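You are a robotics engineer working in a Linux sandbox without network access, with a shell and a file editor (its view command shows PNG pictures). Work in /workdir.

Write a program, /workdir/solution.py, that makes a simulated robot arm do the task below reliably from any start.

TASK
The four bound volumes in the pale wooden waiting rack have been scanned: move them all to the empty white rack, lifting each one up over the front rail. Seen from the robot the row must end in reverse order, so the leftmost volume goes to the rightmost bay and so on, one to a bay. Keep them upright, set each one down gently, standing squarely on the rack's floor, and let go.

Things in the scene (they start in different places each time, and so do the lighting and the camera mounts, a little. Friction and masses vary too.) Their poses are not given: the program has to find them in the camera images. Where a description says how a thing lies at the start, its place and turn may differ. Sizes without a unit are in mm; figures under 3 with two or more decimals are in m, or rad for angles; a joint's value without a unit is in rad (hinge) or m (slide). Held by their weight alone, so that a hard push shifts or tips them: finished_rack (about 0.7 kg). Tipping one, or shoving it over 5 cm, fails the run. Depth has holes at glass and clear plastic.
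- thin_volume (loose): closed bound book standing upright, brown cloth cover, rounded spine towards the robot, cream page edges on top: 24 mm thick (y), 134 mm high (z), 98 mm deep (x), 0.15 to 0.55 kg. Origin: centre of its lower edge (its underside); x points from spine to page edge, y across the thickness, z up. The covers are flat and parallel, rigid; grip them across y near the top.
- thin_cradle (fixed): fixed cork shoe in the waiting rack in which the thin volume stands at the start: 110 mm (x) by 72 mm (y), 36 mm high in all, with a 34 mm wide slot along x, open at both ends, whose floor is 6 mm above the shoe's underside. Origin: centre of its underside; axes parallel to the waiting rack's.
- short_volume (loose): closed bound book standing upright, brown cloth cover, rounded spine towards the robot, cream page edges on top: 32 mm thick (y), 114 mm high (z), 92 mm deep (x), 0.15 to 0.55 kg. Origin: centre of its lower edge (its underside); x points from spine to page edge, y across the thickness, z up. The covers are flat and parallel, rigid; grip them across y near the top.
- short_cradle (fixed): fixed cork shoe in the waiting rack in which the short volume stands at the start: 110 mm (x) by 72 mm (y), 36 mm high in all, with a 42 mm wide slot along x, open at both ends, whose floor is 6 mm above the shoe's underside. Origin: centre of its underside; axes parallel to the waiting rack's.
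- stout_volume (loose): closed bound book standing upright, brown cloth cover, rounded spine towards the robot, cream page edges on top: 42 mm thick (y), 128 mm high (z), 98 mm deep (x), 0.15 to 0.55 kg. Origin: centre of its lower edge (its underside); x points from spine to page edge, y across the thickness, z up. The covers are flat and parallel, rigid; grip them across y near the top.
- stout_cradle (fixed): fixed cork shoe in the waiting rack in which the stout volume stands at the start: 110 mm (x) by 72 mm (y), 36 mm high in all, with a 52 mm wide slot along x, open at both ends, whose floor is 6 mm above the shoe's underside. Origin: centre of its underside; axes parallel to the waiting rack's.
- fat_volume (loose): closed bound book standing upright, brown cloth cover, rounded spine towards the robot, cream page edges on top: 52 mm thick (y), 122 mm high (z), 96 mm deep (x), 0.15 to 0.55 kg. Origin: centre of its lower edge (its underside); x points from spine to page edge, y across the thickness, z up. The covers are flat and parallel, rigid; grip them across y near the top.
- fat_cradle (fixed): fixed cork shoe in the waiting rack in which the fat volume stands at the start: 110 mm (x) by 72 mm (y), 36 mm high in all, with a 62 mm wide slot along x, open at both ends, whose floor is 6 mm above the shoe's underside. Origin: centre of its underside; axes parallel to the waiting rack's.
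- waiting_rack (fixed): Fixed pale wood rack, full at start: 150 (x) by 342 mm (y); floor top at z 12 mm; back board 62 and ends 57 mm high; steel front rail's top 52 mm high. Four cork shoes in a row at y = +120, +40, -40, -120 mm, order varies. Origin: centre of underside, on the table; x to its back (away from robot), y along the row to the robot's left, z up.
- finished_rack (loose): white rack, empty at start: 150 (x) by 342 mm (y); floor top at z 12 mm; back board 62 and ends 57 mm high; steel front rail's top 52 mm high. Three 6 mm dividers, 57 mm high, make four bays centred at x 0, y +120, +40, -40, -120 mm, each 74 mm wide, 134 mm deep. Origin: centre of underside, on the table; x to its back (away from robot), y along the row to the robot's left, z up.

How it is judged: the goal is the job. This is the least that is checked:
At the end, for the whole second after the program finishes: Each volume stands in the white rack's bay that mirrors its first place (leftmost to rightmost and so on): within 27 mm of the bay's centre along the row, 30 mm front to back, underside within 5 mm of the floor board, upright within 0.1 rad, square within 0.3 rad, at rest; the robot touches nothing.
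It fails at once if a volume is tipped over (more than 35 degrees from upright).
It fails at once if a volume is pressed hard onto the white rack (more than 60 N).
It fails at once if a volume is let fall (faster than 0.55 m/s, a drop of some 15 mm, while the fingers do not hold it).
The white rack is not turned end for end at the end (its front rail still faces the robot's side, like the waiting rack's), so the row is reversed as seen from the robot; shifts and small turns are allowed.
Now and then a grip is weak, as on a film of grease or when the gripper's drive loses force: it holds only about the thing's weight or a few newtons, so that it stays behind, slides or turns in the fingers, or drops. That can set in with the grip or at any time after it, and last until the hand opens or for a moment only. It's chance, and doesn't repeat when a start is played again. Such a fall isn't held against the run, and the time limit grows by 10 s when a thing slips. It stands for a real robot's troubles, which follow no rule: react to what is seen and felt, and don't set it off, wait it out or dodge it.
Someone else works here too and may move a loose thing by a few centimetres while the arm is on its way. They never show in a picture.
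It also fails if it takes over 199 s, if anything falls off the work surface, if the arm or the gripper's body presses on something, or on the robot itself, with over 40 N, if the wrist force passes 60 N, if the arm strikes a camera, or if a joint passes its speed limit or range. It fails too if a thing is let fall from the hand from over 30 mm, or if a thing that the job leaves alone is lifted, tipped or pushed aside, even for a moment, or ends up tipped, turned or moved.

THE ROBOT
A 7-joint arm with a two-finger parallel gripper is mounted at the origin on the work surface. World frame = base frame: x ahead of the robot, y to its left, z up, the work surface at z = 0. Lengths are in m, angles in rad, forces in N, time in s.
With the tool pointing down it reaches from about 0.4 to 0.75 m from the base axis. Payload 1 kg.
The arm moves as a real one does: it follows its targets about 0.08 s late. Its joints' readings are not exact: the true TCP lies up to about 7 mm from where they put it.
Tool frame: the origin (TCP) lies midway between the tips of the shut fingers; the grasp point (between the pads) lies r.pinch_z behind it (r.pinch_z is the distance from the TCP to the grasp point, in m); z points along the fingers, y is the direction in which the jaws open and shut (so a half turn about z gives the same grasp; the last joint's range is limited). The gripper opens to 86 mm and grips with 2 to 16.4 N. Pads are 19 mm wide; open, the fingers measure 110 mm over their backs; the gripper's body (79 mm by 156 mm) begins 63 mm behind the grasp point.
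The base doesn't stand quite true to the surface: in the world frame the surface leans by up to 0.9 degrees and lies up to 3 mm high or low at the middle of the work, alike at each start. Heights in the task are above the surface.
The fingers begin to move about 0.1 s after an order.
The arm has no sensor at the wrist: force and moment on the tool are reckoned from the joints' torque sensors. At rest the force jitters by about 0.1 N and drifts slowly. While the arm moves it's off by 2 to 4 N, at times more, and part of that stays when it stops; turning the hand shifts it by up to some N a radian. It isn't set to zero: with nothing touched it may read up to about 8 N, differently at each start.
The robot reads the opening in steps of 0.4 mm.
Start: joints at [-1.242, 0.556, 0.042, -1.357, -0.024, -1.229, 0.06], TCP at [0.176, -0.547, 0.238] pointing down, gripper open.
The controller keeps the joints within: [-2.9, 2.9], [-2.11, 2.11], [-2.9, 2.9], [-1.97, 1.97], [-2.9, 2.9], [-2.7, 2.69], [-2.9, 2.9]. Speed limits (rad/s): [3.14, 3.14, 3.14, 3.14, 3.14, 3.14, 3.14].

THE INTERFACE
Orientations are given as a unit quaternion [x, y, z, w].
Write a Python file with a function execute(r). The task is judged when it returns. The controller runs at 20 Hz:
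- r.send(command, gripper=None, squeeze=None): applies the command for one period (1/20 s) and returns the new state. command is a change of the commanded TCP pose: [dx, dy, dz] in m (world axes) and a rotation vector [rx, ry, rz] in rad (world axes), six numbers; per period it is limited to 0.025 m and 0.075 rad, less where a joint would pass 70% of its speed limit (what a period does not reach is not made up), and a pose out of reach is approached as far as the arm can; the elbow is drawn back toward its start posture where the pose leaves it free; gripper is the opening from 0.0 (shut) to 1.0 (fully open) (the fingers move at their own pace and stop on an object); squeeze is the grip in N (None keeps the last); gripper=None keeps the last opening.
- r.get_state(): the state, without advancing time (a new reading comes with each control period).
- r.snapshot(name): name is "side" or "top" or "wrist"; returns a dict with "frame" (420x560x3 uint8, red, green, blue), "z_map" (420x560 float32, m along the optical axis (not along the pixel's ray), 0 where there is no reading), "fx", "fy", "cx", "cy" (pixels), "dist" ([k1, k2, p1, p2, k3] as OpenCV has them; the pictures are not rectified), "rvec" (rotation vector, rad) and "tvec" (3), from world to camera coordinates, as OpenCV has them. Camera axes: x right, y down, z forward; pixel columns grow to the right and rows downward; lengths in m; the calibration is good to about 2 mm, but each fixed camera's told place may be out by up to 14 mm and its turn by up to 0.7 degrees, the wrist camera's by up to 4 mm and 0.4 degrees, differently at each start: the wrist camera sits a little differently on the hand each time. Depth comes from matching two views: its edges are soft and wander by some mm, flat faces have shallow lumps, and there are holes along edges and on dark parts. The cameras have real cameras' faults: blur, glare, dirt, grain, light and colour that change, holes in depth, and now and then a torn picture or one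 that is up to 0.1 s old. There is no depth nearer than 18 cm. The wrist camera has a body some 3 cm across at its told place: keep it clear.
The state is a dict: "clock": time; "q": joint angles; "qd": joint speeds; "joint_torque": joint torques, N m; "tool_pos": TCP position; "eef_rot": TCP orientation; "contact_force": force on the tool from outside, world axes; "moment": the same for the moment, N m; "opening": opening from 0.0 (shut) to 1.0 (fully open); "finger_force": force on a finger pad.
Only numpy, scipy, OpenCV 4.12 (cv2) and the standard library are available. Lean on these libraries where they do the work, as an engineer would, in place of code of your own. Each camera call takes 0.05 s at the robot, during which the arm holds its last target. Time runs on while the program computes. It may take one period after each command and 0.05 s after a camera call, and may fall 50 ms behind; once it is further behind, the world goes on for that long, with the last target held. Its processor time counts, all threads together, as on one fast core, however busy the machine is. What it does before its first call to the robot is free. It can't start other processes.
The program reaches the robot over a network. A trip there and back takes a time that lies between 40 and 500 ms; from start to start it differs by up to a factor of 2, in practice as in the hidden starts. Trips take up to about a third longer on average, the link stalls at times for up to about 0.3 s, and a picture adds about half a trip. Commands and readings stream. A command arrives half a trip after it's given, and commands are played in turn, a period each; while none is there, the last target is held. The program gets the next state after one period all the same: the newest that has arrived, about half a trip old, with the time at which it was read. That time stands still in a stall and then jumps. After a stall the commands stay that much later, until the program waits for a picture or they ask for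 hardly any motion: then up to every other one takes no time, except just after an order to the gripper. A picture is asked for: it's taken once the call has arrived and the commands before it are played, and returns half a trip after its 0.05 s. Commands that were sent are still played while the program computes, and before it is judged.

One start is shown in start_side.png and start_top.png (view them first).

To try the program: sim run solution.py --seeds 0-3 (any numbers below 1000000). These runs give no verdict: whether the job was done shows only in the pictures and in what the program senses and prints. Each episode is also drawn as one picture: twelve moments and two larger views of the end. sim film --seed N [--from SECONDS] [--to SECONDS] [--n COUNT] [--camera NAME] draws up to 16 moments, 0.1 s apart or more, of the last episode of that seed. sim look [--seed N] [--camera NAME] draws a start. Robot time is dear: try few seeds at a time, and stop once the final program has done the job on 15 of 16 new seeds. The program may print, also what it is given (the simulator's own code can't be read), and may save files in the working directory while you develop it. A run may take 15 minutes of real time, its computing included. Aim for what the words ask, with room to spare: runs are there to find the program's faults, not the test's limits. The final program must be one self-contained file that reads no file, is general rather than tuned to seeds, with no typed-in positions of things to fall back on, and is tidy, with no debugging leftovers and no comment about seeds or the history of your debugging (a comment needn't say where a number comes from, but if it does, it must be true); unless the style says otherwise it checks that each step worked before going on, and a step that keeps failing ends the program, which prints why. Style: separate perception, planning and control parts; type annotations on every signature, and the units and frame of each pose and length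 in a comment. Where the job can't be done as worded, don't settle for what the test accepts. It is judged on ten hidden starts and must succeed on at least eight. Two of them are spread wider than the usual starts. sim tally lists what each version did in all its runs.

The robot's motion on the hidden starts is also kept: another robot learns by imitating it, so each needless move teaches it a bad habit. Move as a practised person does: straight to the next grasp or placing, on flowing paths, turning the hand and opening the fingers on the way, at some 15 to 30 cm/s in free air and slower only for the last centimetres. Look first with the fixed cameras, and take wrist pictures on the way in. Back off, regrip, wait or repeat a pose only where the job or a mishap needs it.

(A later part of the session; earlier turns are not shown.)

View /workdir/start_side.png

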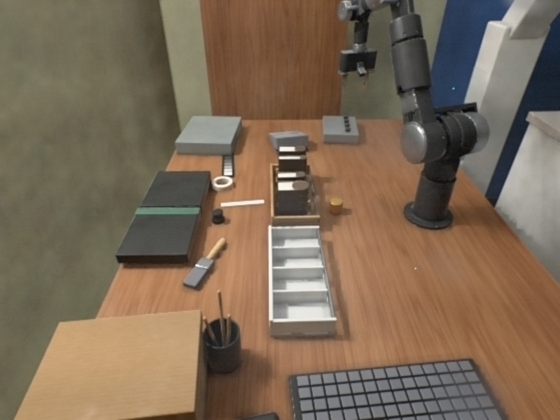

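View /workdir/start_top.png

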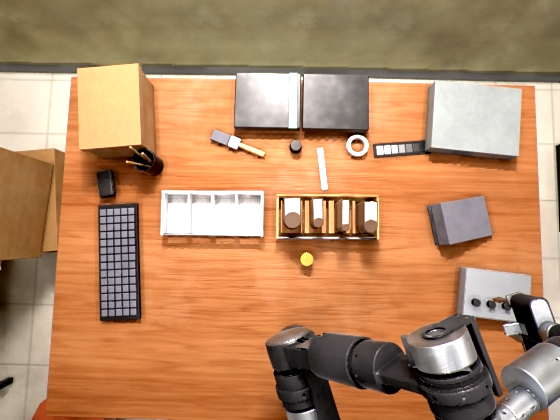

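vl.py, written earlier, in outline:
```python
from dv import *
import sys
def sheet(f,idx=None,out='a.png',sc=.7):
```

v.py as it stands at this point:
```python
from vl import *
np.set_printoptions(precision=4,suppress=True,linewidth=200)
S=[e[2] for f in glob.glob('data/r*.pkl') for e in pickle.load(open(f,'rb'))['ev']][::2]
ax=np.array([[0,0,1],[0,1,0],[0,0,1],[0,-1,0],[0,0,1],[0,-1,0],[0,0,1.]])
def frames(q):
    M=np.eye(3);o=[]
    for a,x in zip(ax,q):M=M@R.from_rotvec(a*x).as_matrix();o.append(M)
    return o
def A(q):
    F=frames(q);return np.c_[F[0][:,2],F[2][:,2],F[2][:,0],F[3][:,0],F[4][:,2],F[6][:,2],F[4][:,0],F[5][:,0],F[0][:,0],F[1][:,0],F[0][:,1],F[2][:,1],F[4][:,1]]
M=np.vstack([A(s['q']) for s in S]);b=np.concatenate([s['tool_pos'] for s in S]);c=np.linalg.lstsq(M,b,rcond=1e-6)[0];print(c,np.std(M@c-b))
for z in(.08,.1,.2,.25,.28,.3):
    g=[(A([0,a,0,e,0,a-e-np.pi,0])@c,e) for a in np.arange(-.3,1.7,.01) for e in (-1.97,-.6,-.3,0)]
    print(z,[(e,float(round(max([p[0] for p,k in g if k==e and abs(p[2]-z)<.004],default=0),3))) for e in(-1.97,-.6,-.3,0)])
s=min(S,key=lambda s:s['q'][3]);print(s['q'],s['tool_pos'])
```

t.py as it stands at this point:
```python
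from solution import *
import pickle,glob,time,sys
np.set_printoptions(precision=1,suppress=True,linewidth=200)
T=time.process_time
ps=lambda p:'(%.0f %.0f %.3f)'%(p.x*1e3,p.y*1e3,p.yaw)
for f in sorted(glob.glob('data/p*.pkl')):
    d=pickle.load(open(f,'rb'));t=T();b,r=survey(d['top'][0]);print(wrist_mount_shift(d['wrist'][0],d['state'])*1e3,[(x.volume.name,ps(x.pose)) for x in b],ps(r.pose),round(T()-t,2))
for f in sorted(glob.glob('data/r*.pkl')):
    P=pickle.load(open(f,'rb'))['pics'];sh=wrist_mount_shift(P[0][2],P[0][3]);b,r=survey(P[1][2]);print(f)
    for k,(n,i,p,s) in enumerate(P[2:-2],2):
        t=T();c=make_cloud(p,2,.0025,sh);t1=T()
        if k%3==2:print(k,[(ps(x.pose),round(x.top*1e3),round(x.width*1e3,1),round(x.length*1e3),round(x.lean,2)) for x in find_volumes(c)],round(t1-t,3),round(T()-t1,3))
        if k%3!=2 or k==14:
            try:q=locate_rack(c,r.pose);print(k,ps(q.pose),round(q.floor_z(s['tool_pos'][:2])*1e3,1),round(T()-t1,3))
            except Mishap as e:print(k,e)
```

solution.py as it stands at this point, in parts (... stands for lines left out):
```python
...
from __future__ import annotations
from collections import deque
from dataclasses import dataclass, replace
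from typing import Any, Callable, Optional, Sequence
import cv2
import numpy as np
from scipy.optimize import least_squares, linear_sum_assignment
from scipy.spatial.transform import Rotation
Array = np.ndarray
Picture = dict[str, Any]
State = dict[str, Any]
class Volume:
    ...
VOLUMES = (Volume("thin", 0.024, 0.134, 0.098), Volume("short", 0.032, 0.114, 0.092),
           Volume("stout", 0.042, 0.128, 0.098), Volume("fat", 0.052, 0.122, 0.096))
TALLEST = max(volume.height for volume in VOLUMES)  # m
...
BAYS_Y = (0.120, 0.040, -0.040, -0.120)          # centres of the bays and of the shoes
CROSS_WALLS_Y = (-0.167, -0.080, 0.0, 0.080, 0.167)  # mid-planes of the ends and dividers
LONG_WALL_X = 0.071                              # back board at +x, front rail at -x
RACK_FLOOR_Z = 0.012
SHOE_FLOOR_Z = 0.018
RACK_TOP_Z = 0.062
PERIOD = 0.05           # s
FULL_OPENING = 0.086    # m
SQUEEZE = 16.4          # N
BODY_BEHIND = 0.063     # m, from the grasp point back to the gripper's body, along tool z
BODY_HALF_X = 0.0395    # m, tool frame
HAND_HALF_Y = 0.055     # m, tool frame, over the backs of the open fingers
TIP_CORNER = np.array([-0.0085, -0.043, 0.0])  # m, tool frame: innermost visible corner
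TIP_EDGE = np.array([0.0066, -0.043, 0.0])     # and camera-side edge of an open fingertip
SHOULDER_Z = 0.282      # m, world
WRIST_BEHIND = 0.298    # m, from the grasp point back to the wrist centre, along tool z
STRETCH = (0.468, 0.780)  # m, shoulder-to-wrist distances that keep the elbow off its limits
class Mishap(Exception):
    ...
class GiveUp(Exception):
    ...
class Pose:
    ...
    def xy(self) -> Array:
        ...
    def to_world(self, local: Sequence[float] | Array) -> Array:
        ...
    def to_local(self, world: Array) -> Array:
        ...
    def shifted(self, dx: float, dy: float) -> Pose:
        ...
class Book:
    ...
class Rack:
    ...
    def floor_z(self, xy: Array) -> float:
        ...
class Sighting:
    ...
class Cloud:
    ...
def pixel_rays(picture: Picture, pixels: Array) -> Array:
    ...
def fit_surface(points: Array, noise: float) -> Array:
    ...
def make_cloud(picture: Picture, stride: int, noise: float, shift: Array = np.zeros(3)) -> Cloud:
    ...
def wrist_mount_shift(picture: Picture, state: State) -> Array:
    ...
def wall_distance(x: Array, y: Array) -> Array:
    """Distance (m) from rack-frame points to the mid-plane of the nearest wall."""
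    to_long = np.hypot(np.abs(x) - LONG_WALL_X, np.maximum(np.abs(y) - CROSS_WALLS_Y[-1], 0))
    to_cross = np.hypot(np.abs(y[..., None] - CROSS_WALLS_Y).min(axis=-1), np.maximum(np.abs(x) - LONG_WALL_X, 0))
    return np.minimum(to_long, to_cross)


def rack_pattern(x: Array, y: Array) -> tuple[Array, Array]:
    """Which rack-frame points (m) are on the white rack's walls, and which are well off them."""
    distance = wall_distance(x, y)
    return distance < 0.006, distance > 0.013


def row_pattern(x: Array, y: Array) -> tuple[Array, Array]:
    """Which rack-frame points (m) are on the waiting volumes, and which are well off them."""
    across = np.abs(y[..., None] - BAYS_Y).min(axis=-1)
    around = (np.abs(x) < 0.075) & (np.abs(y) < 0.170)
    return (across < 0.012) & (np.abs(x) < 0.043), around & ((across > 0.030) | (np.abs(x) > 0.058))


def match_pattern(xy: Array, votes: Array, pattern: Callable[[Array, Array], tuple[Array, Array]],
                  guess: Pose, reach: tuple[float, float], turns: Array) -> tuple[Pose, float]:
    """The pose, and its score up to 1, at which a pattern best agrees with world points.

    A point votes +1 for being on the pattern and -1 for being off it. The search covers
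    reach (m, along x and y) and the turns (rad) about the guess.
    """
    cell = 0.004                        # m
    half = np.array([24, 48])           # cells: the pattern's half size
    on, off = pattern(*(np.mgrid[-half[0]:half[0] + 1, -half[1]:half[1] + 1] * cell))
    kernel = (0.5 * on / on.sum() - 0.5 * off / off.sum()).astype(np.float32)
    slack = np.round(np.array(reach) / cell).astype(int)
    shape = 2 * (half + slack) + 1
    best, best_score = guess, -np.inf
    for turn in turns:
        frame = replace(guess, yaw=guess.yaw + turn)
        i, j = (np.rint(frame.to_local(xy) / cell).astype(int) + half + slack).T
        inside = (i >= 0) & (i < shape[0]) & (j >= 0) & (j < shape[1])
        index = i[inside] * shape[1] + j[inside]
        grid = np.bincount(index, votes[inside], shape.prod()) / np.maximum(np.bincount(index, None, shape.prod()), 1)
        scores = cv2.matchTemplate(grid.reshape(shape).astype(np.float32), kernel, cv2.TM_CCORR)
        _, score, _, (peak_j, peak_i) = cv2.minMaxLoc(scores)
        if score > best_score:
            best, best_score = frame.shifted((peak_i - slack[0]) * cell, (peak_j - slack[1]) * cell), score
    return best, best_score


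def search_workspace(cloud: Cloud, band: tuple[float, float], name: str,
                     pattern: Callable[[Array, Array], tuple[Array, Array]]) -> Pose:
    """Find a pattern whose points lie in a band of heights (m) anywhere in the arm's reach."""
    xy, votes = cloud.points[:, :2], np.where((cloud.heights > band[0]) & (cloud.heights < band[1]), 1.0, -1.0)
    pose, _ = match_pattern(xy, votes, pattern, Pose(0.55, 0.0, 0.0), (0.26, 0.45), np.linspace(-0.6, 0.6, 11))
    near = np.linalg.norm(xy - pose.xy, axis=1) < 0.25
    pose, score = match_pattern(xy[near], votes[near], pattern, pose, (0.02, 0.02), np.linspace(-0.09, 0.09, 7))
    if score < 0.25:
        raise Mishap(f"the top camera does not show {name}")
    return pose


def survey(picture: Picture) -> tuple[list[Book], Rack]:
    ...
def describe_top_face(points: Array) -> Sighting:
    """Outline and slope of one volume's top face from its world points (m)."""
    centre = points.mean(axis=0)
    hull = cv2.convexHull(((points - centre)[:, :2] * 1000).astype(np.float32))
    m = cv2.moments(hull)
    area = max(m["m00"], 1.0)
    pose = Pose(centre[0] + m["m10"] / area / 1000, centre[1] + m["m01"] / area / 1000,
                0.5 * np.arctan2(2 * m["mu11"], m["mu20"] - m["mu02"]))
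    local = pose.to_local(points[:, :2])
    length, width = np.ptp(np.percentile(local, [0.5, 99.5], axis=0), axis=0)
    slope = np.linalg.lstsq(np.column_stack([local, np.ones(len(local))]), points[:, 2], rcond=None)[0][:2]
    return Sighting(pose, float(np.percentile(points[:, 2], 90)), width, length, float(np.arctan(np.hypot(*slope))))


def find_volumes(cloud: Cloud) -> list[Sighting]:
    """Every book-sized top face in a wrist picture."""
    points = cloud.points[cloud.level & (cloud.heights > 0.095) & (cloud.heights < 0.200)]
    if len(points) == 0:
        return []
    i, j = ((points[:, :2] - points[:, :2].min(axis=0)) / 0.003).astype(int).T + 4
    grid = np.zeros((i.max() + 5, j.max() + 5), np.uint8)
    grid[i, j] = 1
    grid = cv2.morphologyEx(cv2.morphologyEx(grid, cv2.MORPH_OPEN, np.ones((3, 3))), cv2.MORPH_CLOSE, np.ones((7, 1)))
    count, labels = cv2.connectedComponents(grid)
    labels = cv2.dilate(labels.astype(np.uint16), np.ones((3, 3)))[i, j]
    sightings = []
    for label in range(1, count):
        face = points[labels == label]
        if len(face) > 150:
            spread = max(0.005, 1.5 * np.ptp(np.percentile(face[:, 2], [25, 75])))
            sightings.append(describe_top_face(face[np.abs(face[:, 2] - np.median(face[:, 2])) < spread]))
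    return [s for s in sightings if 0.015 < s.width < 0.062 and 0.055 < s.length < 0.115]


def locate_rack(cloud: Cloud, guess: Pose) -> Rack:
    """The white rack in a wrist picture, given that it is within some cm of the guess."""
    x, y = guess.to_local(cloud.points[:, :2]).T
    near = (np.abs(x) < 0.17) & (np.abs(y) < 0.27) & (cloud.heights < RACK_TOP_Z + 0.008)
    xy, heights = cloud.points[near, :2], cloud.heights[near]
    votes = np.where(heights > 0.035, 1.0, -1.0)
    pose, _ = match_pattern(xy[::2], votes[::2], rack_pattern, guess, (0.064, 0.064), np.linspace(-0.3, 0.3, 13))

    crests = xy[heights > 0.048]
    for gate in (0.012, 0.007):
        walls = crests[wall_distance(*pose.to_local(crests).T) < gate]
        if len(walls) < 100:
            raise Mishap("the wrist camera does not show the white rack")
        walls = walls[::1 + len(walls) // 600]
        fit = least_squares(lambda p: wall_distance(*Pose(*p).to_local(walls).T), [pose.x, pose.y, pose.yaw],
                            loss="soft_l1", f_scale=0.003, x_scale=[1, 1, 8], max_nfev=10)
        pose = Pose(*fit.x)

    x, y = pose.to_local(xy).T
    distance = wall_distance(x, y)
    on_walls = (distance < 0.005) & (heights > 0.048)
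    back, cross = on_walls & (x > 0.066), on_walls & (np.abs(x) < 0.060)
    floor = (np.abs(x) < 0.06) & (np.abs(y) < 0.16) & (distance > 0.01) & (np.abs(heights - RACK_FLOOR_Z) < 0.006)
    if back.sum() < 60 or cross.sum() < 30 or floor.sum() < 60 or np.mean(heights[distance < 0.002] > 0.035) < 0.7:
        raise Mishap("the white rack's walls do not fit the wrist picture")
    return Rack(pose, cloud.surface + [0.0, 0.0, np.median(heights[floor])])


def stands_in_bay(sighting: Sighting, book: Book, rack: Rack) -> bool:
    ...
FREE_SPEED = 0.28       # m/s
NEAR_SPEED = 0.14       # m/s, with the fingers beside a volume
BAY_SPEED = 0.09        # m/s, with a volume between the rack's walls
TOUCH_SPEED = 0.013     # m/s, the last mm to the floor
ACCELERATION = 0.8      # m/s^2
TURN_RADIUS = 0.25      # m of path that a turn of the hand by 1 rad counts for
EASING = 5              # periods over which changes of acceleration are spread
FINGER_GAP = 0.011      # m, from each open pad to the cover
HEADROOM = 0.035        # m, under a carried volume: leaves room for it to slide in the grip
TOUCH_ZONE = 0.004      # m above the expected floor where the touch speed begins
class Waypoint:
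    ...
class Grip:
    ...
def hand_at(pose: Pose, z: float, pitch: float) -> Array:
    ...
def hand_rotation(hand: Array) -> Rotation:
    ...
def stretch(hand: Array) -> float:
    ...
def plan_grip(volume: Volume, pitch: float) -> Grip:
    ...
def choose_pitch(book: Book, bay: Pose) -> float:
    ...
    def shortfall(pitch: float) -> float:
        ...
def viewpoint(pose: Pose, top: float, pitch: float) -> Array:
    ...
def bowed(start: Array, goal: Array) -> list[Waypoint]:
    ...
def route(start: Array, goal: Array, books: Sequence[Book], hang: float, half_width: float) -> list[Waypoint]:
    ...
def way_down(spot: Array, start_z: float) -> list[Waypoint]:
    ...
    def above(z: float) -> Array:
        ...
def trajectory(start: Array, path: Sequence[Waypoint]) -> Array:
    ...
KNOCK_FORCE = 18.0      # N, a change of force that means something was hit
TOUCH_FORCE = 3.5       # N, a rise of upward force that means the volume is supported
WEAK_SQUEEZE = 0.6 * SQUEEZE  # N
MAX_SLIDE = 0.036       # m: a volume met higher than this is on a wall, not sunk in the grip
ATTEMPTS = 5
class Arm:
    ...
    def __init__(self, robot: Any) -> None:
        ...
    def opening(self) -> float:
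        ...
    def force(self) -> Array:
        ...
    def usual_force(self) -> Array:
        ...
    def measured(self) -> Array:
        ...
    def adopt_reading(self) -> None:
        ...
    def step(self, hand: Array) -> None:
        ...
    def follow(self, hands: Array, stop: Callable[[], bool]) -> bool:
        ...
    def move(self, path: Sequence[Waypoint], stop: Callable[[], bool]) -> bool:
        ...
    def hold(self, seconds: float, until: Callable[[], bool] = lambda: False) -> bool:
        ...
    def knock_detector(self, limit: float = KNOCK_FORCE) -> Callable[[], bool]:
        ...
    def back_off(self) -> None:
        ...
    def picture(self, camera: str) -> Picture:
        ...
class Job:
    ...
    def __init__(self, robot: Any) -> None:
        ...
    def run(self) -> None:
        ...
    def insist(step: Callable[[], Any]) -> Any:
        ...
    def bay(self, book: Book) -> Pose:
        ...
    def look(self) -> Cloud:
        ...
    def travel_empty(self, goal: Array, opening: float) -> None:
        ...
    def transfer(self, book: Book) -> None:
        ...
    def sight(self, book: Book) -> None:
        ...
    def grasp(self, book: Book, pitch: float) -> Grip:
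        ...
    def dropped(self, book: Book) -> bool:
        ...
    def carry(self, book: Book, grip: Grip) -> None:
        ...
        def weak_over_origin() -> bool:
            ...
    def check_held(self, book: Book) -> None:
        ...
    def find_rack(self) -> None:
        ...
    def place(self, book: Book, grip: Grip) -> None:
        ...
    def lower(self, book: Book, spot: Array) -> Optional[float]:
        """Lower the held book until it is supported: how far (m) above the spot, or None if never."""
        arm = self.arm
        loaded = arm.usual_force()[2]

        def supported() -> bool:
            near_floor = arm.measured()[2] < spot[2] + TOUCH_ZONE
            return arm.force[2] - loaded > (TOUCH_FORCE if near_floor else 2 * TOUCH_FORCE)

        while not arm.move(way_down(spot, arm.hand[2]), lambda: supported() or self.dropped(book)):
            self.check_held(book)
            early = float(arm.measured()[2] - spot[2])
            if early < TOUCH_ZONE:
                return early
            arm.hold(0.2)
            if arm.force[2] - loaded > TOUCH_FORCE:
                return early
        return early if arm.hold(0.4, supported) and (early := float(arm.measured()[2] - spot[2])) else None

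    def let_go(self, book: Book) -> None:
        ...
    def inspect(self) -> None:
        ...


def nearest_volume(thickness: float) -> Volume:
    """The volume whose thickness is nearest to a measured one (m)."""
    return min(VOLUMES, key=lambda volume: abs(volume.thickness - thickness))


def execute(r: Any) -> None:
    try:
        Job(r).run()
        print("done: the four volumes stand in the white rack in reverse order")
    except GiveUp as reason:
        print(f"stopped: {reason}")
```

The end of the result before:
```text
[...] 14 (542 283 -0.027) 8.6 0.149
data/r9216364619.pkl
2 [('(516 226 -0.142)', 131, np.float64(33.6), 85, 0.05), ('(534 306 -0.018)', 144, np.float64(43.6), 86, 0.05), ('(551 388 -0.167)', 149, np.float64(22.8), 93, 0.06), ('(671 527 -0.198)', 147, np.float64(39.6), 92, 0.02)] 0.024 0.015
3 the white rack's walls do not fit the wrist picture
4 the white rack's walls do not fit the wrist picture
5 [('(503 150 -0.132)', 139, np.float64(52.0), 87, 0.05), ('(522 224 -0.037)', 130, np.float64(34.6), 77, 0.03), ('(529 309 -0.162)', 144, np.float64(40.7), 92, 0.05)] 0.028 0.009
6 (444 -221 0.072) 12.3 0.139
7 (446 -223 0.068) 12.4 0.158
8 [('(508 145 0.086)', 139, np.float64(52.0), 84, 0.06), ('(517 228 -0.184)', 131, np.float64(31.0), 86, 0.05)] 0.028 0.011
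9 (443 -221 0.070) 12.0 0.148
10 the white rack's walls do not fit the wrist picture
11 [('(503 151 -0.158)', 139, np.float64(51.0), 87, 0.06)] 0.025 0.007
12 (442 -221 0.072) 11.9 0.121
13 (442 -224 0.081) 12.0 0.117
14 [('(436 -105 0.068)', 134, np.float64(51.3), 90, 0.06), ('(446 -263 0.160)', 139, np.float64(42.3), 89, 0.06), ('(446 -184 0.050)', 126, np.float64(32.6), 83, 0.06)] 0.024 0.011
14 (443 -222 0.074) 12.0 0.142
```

```bash
cd /workdir; python3 - <<'E'
s=open('solution.py').read()
a=s.index('    cell = 0.004  ');b=s.index('def search_workspace')
s=s[:a]+'''    cell, half = 0.004, 54  # m; cells from the kernel's centre to its side
    x, y = np.mgrid[-half:half + 1, -half:half + 1] * cell
    on, off = pattern(x, y)
    kernel = (0.5 * on / on.sum() - 0.5 * off / off.sum()).astype(np.float32)
    slack = np.round(np.array(reach) / cell).astype(int)
    shape = 2 * (half + slack) + 1
    i, j = (np.rint(guess.to_local(xy) / cell).astype(int) + half + slack).T
    inside = (i >= 0) & (i < shape[0]) & (j >= 0) & (j < shape[1])
    index = i[inside] * shape[1] + j[inside]
    grid = np.bincount(index, votes[inside], shape.prod()) / np.maximum(np.bincount(index, None, shape.prod()), 1)
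    grid = grid.reshape(shape).astype(np.float32)
    best, best_score = guess, -np.inf
    for turn in turns:
        turned = cv2.warpAffine(kernel, cv2.getRotationMatrix2D((half, half), np.degrees(turn), 1.0), kernel.shape)
        _, score, _, (peak_j, peak_i) = cv2.minMaxLoc(cv2.matchTemplate(grid, turned, cv2.TM_CCORR))
        if score > best_score:
            place = guess.shifted((peak_i - slack[0]) * cell, (peak_j - slack[1]) * cell)
            best, best_score = replace(place, yaw=guess.yaw + turn), score
    return best, best_score


'''+s[b:]
s=s.replace('''    return distance < 0.006, distance > 0.013''','''    return distance < 0.006, (distance > 0.013) & (np.abs(x) < 0.096) & (np.abs(y) < 0.192)''')
s=s.replace('''    pose, _ = match_pattern(xy, votes, pattern, Pose(0.55, 0.0, 0.0), (0.26, 0.45), np.linspace(-0.6, 0.6, 11))
    near = np.linalg.norm(xy - pose.xy, axis=1) < 0.25
    pose, score = match_pattern(xy[near], votes[near], pattern, pose, (0.02, 0.02), np.linspace(-0.09, 0.09, 7))
''','''    pose, score = match_pattern(xy, votes, pattern, Pose(0.55, 0.0, 0.0), (0.26, 0.45), np.linspace(-0.6, 0.6, 25))
''')
s=s.replace("match_pattern(xy[::2], votes[::2],","match_pattern(xy, votes,")
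a=s.index('    centre = points.mean(axis=0)');b=s.index('def find_volumes')
s=s[:a]+'''    centre = points[:, :2].mean(axis=0)
    yaws = np.linspace(-0.8, 0.8, 161)
    hull = cv2.convexHull((points[:, :2] - centre).astype(np.float32))[:, 0]
    frame = Pose(*centre, yaws[np.argmin(np.ptp(hull @ [-np.sin(yaws), np.cos(yaws)], axis=0))])
    local = frame.to_local(points[:, :2])
    low, high = np.percentile(local, [0.5, 99.5], axis=0)
    length, width = high - low
    slope = np.linalg.lstsq(np.column_stack([local, np.ones(len(local))]), points[:, 2], rcond=None)[0][:2]
    return Sighting(frame.shifted(*(low + high) / 2), float(np.percentile(points[:, 2], 90)),
                    width, length, float(np.arctan(np.hypot(*slope))))


'''+s[b:]
s=s.replace("def execute(r: Any) -> None:\n","def execute(r: Any) -> None:\n    cv2.setNumThreads(1)\n")
open('solution.py','w').write(s)
open('dbg.py','w').write(s.replace("    if back.sum() <","    print('   ',back.sum(),cross.sum(),floor.sum(),np.mean(heights[distance < 0.002] > 0.035).round(2),np.mean(wall_distance(*pose.to_local(crests).T)<.006).round(2))\n    if back.sum() <"))
E
sed -i 's/^from solution import \*/from dbg import *\ncv2.setNumThreads(1)/' t.py; OMP_NUM_THREADS=1 python3 t.py | sed 's/np.float64//g'
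```

```text
[-0.6 -1.1  0. ] [('thin', '(562 384 -0.150)'), ('stout', '(542 306 -0.150)'), ('short', '(529 224 -0.150)'), ('fat', '(514 148 -0.150)')] (458 -228 0.050) 0.33
[0.9 1.2 0. ] [('thin', '(442 -76 0.000)'), ('fat', '(447 -155 0.000)'), ('short', '(441 -235 0.000)'), ('stout', '(443 -314 0.000)')] (394 260 -0.100) 0.29
[-0.2 -1.1  0. ] [('stout', '(628 349 -0.100)'), ('thin', '(614 272 -0.100)'), ('fat', '(605 191 -0.100)'), ('short', '(601 112 -0.100)')] (458 -184 -0.150) 0.31
[ 3.7 -0.7  0. ] [('short', '(500 -12 0.150)'), ('thin', '(513 -92 0.150)'), ('fat', '(536 -168 0.150)'), ('stout', '(537 -246 0.150)')] (542 300 -0.050) 0.27
data/r9216364324.pkl
2 [('(528 -104 0.170)', 152, (25.2), 96, 0.05), ('(542 -263 0.110)', 145, (40.8), 91, 0.05), ('(547 -180 0.160)', 140, (50.3), 82, 0.06)] 0.023 0.009
    561 503 3379 0.59 0.83
3 the white rack's walls do not fit the wrist picture
    1448 906 5571 0.69 0.77
4 the white rack's walls do not fit the wrist picture
5 [('(509 -25 0.150)', 131, (32.8), 88, 0.05), ('(530 -104 0.170)', 151, (23.6), 89, 0.02), ('(542 -182 0.150)', 139, (51.0), 89, 0.06)] 0.022 0.007
    638 617 2696 0.73 0.75
6 (542 282 -0.025) 7.4 0.162
    746 999 6303 0.7 0.95
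7 the white rack's walls do not fit the wrist picture
8 [('(515 -24 0.140)', 130, (31.6), 73, 0.05), ('(536 -104 0.180)', 149, (24.2), 73, 0.07)] 0.022 0.005
    583 488 2305 0.82 0.67
9 (541 283 -0.023) 7.8 0.157
    1776 1404 4719 0.85 0.95
10 (543 283 -0.027) 8.5 0.166
11 [('(513 -25 0.160)', 130, (30.6), 76, 0.06)] 0.026 0.003
    679 388 1108 0.94 0.91
12 (541 282 -0.028) 8.2 0.173
    31 804 1384 0.58 0.72
13 the white rack's walls do not fit the wrist picture
14 [('(537 163 -0.010)', 123, (31.0), 87, 0.06), ('(545 322 -0.040)', 131, (52.4), 90, 0.06), ('(547 242 -0.030)', 142, (24.4), 67, 0.02)] 0.022 0.009
    732 589 1419 0.91 0.85
14 (542 283 -0.027) 8.6 0.173
data/r9216364619.pkl
2 [('(514 227 -0.140)', 131, (33.6), 85, 0.05), ('(530 308 -0.170)', 144, (42.1), 85, 0.05), ('(547 388 -0.140)', 149, (22.6), 94, 0.06), ('(676 520 -0.350)', 147, (38.0), 90, 0.02)] 0.023 0.01
    463 592 1396 0.65 0.55
3 the white rack's walls do not fit the wrist picture
    1332 1339 3261 0.69 0.52
4 the white rack's walls do not fit the wrist picture
5 [('(502 151 -0.160)', 139, (51.9), 87, 0.05), ('(518 226 -0.150)', 130, (32.5), 75, 0.03), ('(526 309 -0.150)', 144, (41.1), 92, 0.05)] 0.026 0.009
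    550 470 666 0.97 0.49
6 (444 -221 0.071) 12.3 0.171
    1782 1037 4004 0.83 0.87
7 (446 -223 0.068) 12.4 0.176
8 [('(504 150 -0.140)', 139, (49.8), 81, 0.06), ('(513 228 -0.150)', 131, (30.2), 86, 0.05)] 0.028 0.006
    648 170 719 0.98 0.49
9 (443 -221 0.070) 12.0 0.156
    0 1067 3143 0.36 0.59
10 the white rack's walls do not fit the wrist picture
11 [('(501 151 -0.150)', 139, (51.2), 87, 0.06)] 0.025 0.004
    520 109 518 0.88 0.75
12 (442 -221 0.072) 11.9 0.16
    0 506 1999 0.36 0.41
13 the white rack's walls do not fit the wrist picture
14 [('(433 -105 0.060)', 134, (51.2), 90, 0.06), ('(446 -263 0.090)', 139, (41.7), 88, 0.06), ('(444 -184 0.060)', 126, (32.3), 83, 0.06)] 0.027 0.01
    747 253 1137 0.92 0.71
14 (443 -222 0.074) 12.0 0.175
```

```bash
cd /workdir; python3 - <<'E'
s=open('solution.py').read()
s=s.replace("np.mean(heights[distance < 0.002] > 0.035) < 0.7:","np.mean(heights[distance < 0.002] > 0.025) < 0.5:")
s=s.replace('''        return early if arm.hold(0.4, supported) and (early := float(arm.measured()[2] - spot[2])) else None
''','''        return float(arm.measured()[2] - spot[2]) if arm.hold(0.4, supported) else None
''')
s=s.replace('''    to_cross = np.hypot(np.abs(y[..., None] - CROSS_WALLS_Y).min(axis=-1), np.maximum(np.abs(x) - LONG_WALL_X, 0))
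''','''    across = np.minimum.reduce([np.abs(y - wall_y) for wall_y in CROSS_WALLS_Y])
    to_cross = np.hypot(across, np.maximum(np.abs(x) - LONG_WALL_X, 0))
''')
s=s.replace("    across = np.abs(y[..., None] - BAYS_Y).min(axis=-1)","    across = np.minimum.reduce([np.abs(y - bay_y) for bay_y in BAYS_Y])")
open('solution.py','w').write(s)
E
cat > pr.py <<'E'
from solution import *
import pickle,cProfile
cv2.setNumThreads(1)
P=pickle.load(open('data/r9216364619.pkl','rb'))['pics'];c=make_cloud(P[6][2],2,.0025)
cProfile.run('for _ in range(10):locate_rack(c,Pose(.45,-.22,.05))',sort='tottime')
E
OMP_NUM_THREADS=1 python3 pr.py | head -16
cat > run.sh <<'E'
cat solution.py ${2:-} log_tail.py > dev.py; sim run dev.py --seeds $1
E
bash run.sh 2-3
```

```text
         35059 function calls (34931 primitive calls) in 1.335 seconds

   Ordered by: internal time

   ncalls  tottime  percall  cumtime  percall filename:lineno(function)
      130    1.009    0.008    1.009    0.008 {matchTemplate}
      360    0.052    0.000    0.062    0.000 solution.py:198(wall_distance)
      370    0.036    0.000    0.038    0.000 solution.py:88(to_local)
      130    0.027    0.000    0.027    0.000 {warpAffine}
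       10    0.025    0.003    1.103    0.110 solution.py:219(match_pattern)
       10    0.024    0.002    1.334    0.133 solution.py:313(locate_rack)
     1220    0.016    0.000    0.016    0.000 {method 'reduce' of 'numpy.ufunc' objects}
       60    0.010    0.000    0.017    0.000 _decomp_svd.py:16(svd)
      130    0.007    0.000    0.007    0.000 {getRotationMatrix2D}
      130    0.005    0.000    0.005    0.000 {minMaxLoc}
      320    0.005    0.000    0.051    0.000 solution.py:327(<lambda>)
seed 2: ran (42.9 s, 0.18 s of it while the program computed)
  peaks (forces smoothed over 0.04 s; joint_speed as a share of its limit): {'wrist_N': 17.54, 'joint_speed': 0.27}; upsets: ['finished_rack was moved 19 mm at 11.2 s']
  printed:
    done: the four volumes stand in the white rack in reverse order
    log /workdir/data/r9217239827.pkl
seed 3: ran (40.64 s, 0.18 s of it while the program computed)
  peaks (forces smoothed over 0.04 s; joint_speed as a share of its limit): {'wrist_N': 14.29, 'joint_speed': 0.25}; upsets: ['finished_rack was moved 25 mm at 6.9 s']
  printed:
    done: the four volumes stand in the white rack in reverse order
    log /workdir/data/r9217231029.pkl
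seed 2 drawn, picture: /workdir/pics/film_8_2.png
seed 3 drawn, picture: /workdir/pics/film_8_3.png
2 run
Traceback (most recent call last):
  File "/workdir/pr.py", line 5, in <module>
    cProfile.run('for _ in range(10):locate_rack(c,Pose(.45,-.22,.05))',sort='tottime')
    ~~~~~~~~~~~~^^^^^^^^^^^^^^^^^^^^^^^^^^^^^^^^^^^^^^^^^^^^^^^^^^^^^^^^^^^^^^^^^^^^^^^
BrokenPipeError: [Errno 32] Broken pipe
```

View /workdir/pics/film_8_2.png

```bash
cd /workdir; cat > an.py <<'E'
from solution import *
import pickle,sys
from vl import sheet,plot
np.set_printoptions(precision=1,suppress=True,linewidth=200)
ps=lambda p:'(%.0f %.0f %.2f)'%(p.x*1e3,p.y*1e3,p.yaw)
for f in sys.argv[1:]:
    d=pickle.load(open(f,'rb'));P=d['pics'];sh=wrist_mount_shift(P[0][2],P[0][3]);b,r=survey(P[1][2]);print(f,sh*1e3,[(x.volume.name,ps(x.pose)) for x in b],ps(r.pose));rk=r.pose
    for k,(n,i,p,s) in enumerate(P[2:],2):
        if n!='wrist':continue
        c=make_cloud(p,2,.0025,sh);last=k==len(P)-1;o='%d t=%.1f tcp %s '%(k,s['clock'],s['tool_pos']*1e3)
        if s['finger_force']>1 or last:
            try:q=locate_rack(c,rk);rk=q.pose;o+='rack '+ps(rk)
            except Mishap as e:o+=str(e)
        if s['finger_force']<1:o+=' '.join('[%s top%.0f w%.1f l%.0f lean%.2f]'%(ps(x.pose if not last else Pose(*rk.to_local(x.pose.xy),x.pose.yaw-rk.yaw)),x.top*1e3,x.width*1e3,x.length*1e3,x.lean) for x in find_volumes(c))
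        print(o)
E
python3 an.py data/r9217239827.pkl data/r9217231029.pkl;python3 -c "
from vl import *
sheet('data/r9217239827.pkl',range(1,11));plot('data/r9217239827.pkl')"
```

View /workdir/a.png

View /workdir/b.png

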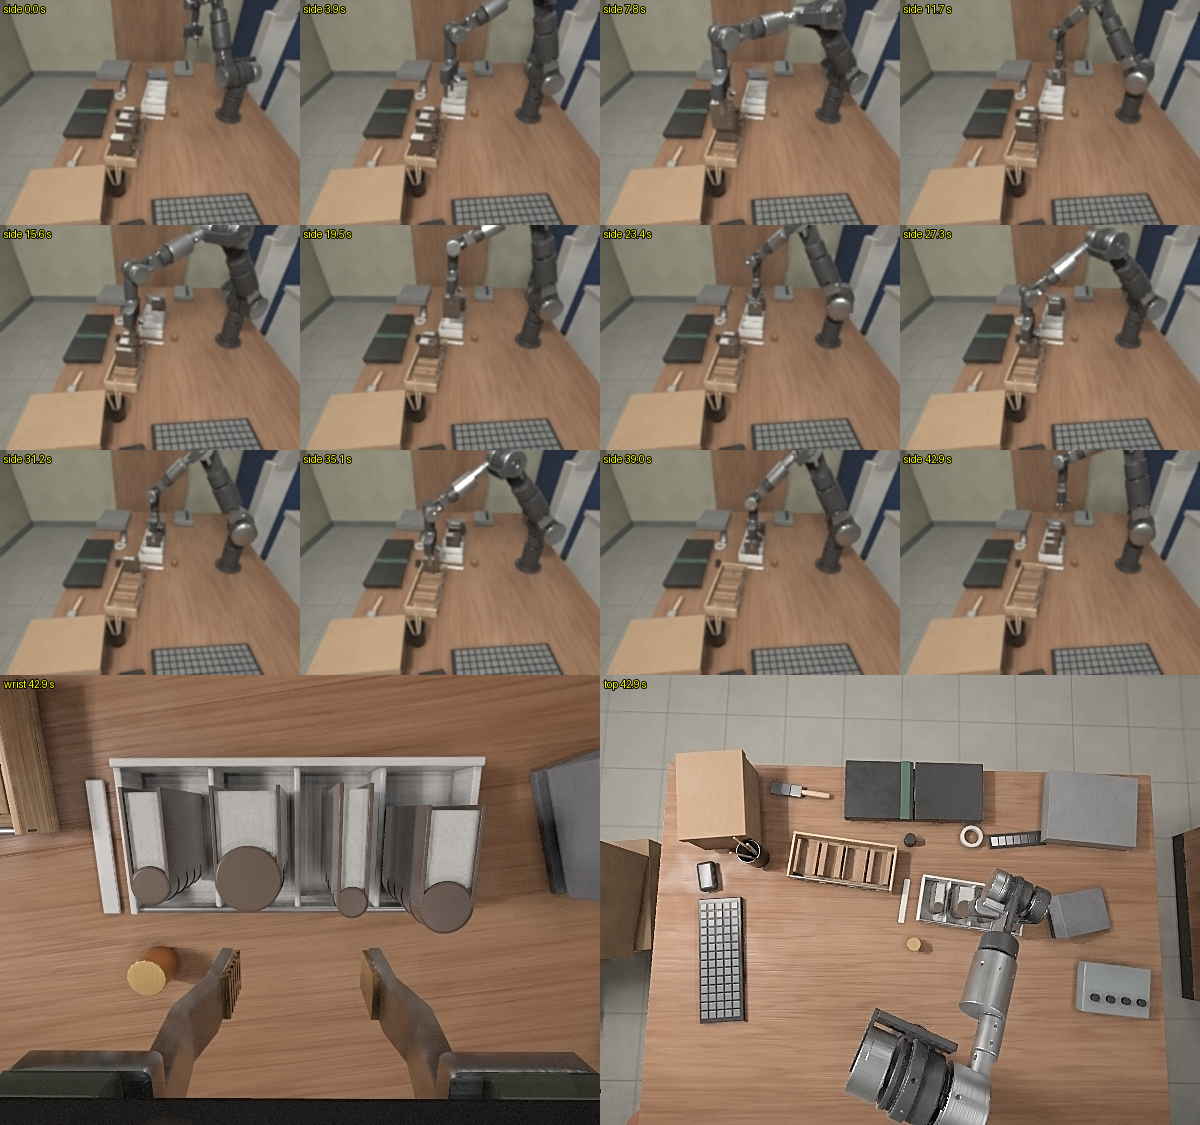

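```text
data/r9217239827.pkl [-0.8 -1.1  0. ] [('stout', '(628 349 -0.10)'), ('thin', '(614 272 -0.10)'), ('fat', '(609 192 -0.10)'), ('short', '(600 113 -0.10)')] (458 -184 -0.15)
2 t=5.2 tcp [592.3 349.1 218.8] [(589 193 -0.11) top137 w52.4 l88 lean0.06] [(598 272 -0.16) top148 w25.6 l90 lean0.05] [(607 352 -0.12) top141 w40.7 l90 lean0.05] [(693 514 -0.14) top143 w22.5 l97 lean0.39]
3 t=10.4 tcp [ 411.2 -263.1  193.2] rack (443 -178 -0.14)
4 t=15.9 tcp [564.1 275.1 215.1] [(584 112 -0.12) top129 w34.7 l86 lean0.05] [(589 194 -0.13) top136 w50.8 l89 lean0.06] [(598 273 -0.15) top147 w23.8 l92 lean0.04]
5 t=20.5 tcp [ 409.7 -177.5  199.5] rack (458 -187 -0.14)
6 t=25.6 tcp [555.2 196.  203.6] [(585 114 -0.14) top128 w32.5 l85 lean0.05] [(590 195 -0.12) top136 w51.2 l88 lean0.06]
7 t=29.6 tcp [ 434.6 -108.1  187. ] rack (457 -188 -0.14)
8 t=34.1 tcp [551.  116.2 195.4] [(584 115 -0.13) top128 w31.2 l86 lean0.04]
9 t=37.4 tcp [444.9 -30.1 178.6] rack (456 -188 -0.14)
10 t=41.5 tcp [ 422.3 -183.   252.4] rack (458 -186 -0.14)[(-17 -117 -0.02) top137 w43.2 l89 lean0.05] [(-1 -42 -0.00) top143 w24.0 l91 lean0.05] [(-2 38 -0.00) top131 w50.0 l89 lean0.06] [(0 117 0.02) top122 w32.3 l85 lean0.04]
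data/r9217231029.pkl [0.4 1.2 0. ] [('thin', '(443 -76 0.00)'), ('fat', '(448 -155 0.00)'), ('short', '(440 -235 0.00)'), ('stout', '(443 -315 0.00)')] (394 260 -0.10)
2 t=2.9 tcp [ 407.  -318.5  217.6] [(440 -303 0.01) top147 w41.1 l92 lean0.05] [(436 -224 0.02) top134 w32.4 l84 lean0.04] [(443 -150 -0.11) top143 w43.5 l91 lean0.06]
3 t=8.1 tcp [369.1 346.1 193.7] rack (372 287 -0.10)
4 t=13.6 tcp [ 401.9 -224.3  203.2] [(435 -224 0.00) top133 w30.7 l86 lean0.05] [(439 -65 0.01) top153 w23.5 l94 lean0.43] [(442 -144 0.02) top141 w51.5 l89 lean0.06]
5 t=18.4 tcp [337.2 294.8 179.7] rack (371 287 -0.10)
6 t=23.4 tcp [ 411.  -144.6  210.4] [(437 -64 0.05) top153 w24.5 l93 lean0.04] [(441 -144 0.02) top141 w50.8 l89 lean0.06]
7 t=27.6 tcp [328.5 214.6 188.4] rack (371 287 -0.11)
8 t=32.1 tcp [418.9 -64.8 221.8] [(437 -65 0.03) top153 w23.2 l92 lean0.08]
9 t=35.4 tcp [317.8 135.6 200.1] rack (371 287 -0.10)
10 t=39.2 tcp [336.2 289.9 253.1] rack (370 285 -0.10)[(-2 -121 0.01) top145 w25.9 l93 lean0.07] [(-0 -40 0.00) top133 w51.3 l87 lean0.06] [(-1 42 0.00) top124 w31.6 l85 lean0.04] [(1 122 0.03) top137 w42.7 l90 lean0.05]
```

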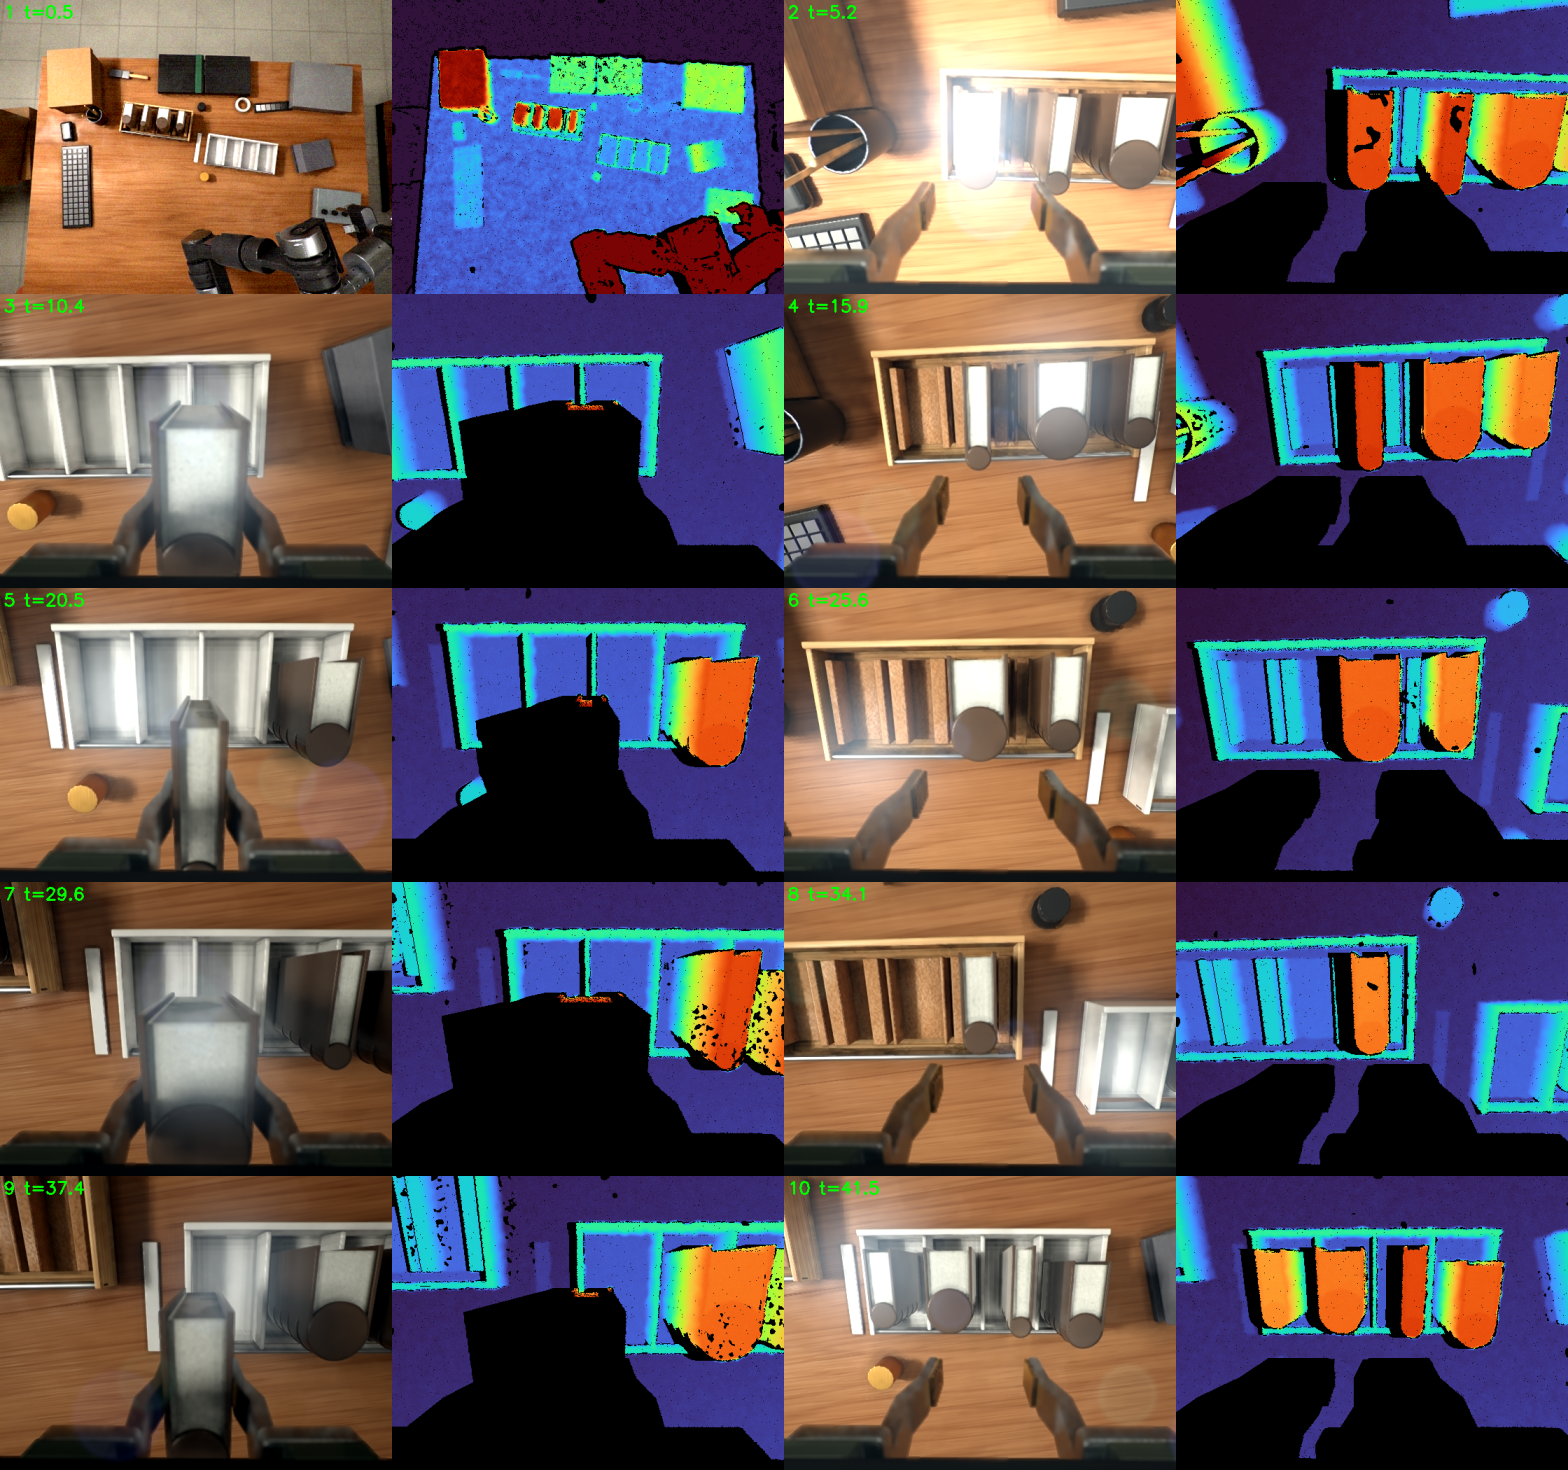

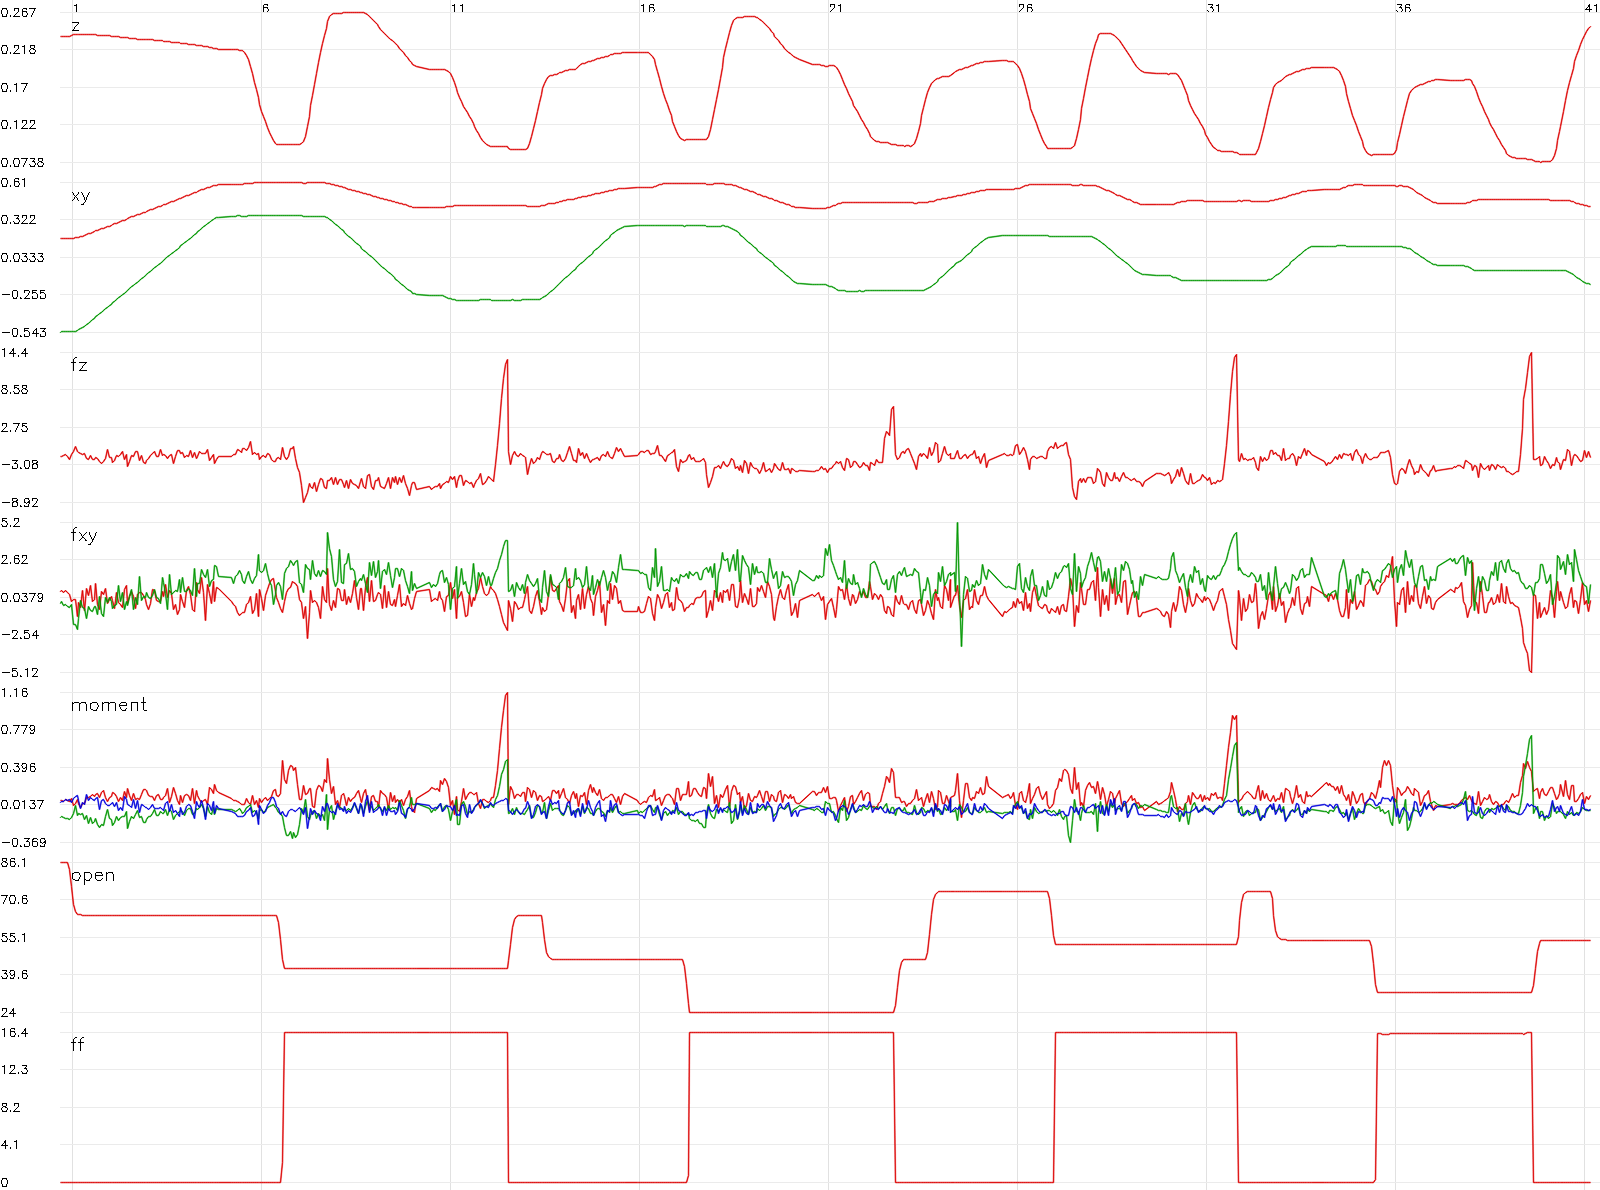

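```bash
cd /workdir; cat > v.py <<'E'
import pickle,numpy as np
np.set_printoptions(precision=3,suppress=True)
for f,t,c in(('data/r9217239827.pkl',11.2,(.443,-.178,0)),('data/r9217231029.pkl',6.9,(.38,.265,0))):
    for e in pickle.load(open(f,'rb'))['ev'][::2]:
        s=e[2]
        if t-2.2<s['clock']<t+.7:print(round(s['clock'],2),s['tool_pos'],np.linalg.norm(s['tool_pos']-c).round(3))
    print()
E
python3 v.py; bash run.sh 4-7
```

```text
9.05 [ 0.494 -0.006  0.25 ] 0.308
9.15 [ 0.486 -0.032  0.245] 0.288
9.25 [ 0.478 -0.058  0.239] 0.27
9.35 [ 0.47  -0.084  0.233] 0.253
9.45 [ 0.462 -0.11   0.23 ] 0.24
9.55 [ 0.454 -0.137  0.226] 0.23
9.65 [ 0.446 -0.163  0.22 ] 0.221
9.75 [ 0.438 -0.189  0.214] 0.215
9.85 [ 0.428 -0.214  0.208] 0.211
9.95 [ 0.419 -0.235  0.201] 0.21
10.05 [ 0.414 -0.251  0.198] 0.213
10.44 [ 0.411 -0.263  0.193] 0.213
10.54 [ 0.411 -0.263  0.193] 0.213
10.64 [ 0.411 -0.264  0.193] 0.213
10.74 [ 0.413 -0.265  0.192] 0.213
10.84 [ 0.416 -0.27   0.192] 0.215
10.94 [ 0.421 -0.282  0.19 ] 0.218
11.04 [ 0.425 -0.293  0.182] 0.216
11.14 [ 0.427 -0.298  0.169] 0.207
11.24 [ 0.431 -0.299  0.157] 0.199
11.34 [ 0.428 -0.298  0.146] 0.189
11.44 [ 0.429 -0.298  0.137] 0.183
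11.54 [ 0.429 -0.298  0.128] 0.176
11.64 [ 0.428 -0.298  0.119] 0.169
11.74 [ 0.428 -0.297  0.11 ] 0.163
11.84 [ 0.428 -0.297  0.102] 0.157

4.78 [ 0.436 -0.301  0.108] 0.579
4.88 [ 0.436 -0.301  0.126] 0.583
4.97 [ 0.438 -0.301  0.15 ] 0.588
5.08 [ 0.437 -0.302  0.178] 0.597
5.17 [ 0.438 -0.302  0.205] 0.606
5.28 [ 0.437 -0.301  0.23 ] 0.614
5.38 [ 0.436 -0.291  0.25 ] 0.613
5.47 [ 0.438 -0.273  0.265] 0.602
5.58 [ 0.435 -0.249  0.27 ] 0.584
5.67 [ 0.431 -0.222  0.27 ] 0.559
5.78 [ 0.428 -0.194  0.27 ] 0.535
5.88 [ 0.425 -0.166  0.271] 0.511
5.97 [ 0.422 -0.138  0.271] 0.488
6.08 [ 0.418 -0.112  0.271] 0.466
6.17 [ 0.414 -0.086  0.271] 0.445
6.28 [ 0.412 -0.058  0.271] 0.422
6.38 [ 0.409 -0.03   0.269] 0.4
6.47 [ 0.406 -0.002  0.265] 0.377
6.58 [0.403 0.025 0.26 ] 0.354
6.67 [0.4   0.053 0.256] 0.333
6.78 [0.397 0.08  0.252] 0.313
6.88 [0.394 0.107 0.247] 0.293
6.97 [0.392 0.134 0.241] 0.274
7.08 [0.386 0.16  0.233] 0.256
7.17 [0.382 0.186 0.227] 0.24
7.28 [0.38  0.214 0.222] 0.228
7.38 [0.377 0.241 0.216] 0.217
7.47 [0.375 0.268 0.21 ] 0.21
7.58 [0.372 0.294 0.204] 0.207

seed 4: ran (51.02 s, 0.22 s of it while the program computed)
  peaks (forces smoothed over 0.04 s; joint_speed as a share of its limit): {'wrist_N': 18.0, 'joint_speed': 0.22}
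  printed:
    mishap: the grip on the short volume went weak
    done: the four volumes stand in the white rack in reverse order
    log /workdir/data/r9217446298.pkl
seed 5: ran (42.63 s, 0.17 s of it while the program computed)
  peaks (forces smoothed over 0.04 s; joint_speed as a share of its limit): {'wrist_N': 13.72, 'joint_speed': 0.21}
  printed:
    done: the four volumes stand in the white rack in reverse order
    log /workdir/data/r9217410655.pkl
seed 6: ran (43.88 s, 0.17 s of it while the program computed)
  peaks (forces smoothed over 0.04 s; joint_speed as a share of its limit): {'wrist_N': 13.51, 'joint_speed': 0.22}
  printed:
    done: the four volumes stand in the white rack in reverse order
    log /workdir/data/r9217410199.pkl
seed 7: ran (41.47 s, 0.21 s of it while the program computed)
  peaks (forces smoothed over 0.04 s; joint_speed as a share of its limit): {'wrist_N': 20.56, 'joint_speed': 0.23}
  printed:
    done: the four volumes stand in the white rack in reverse order
    log /workdir/data/r9217401780.pkl
seed 4 drawn, picture: /workdir/pics/film_12_4.png
seed 5 drawn, picture: /workdir/pics/film_12_5.png
seed 6 drawn, picture: /workdir/pics/film_12_6.png
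seed 7 drawn, picture: /workdir/pics/film_12_7.png
4 run
```

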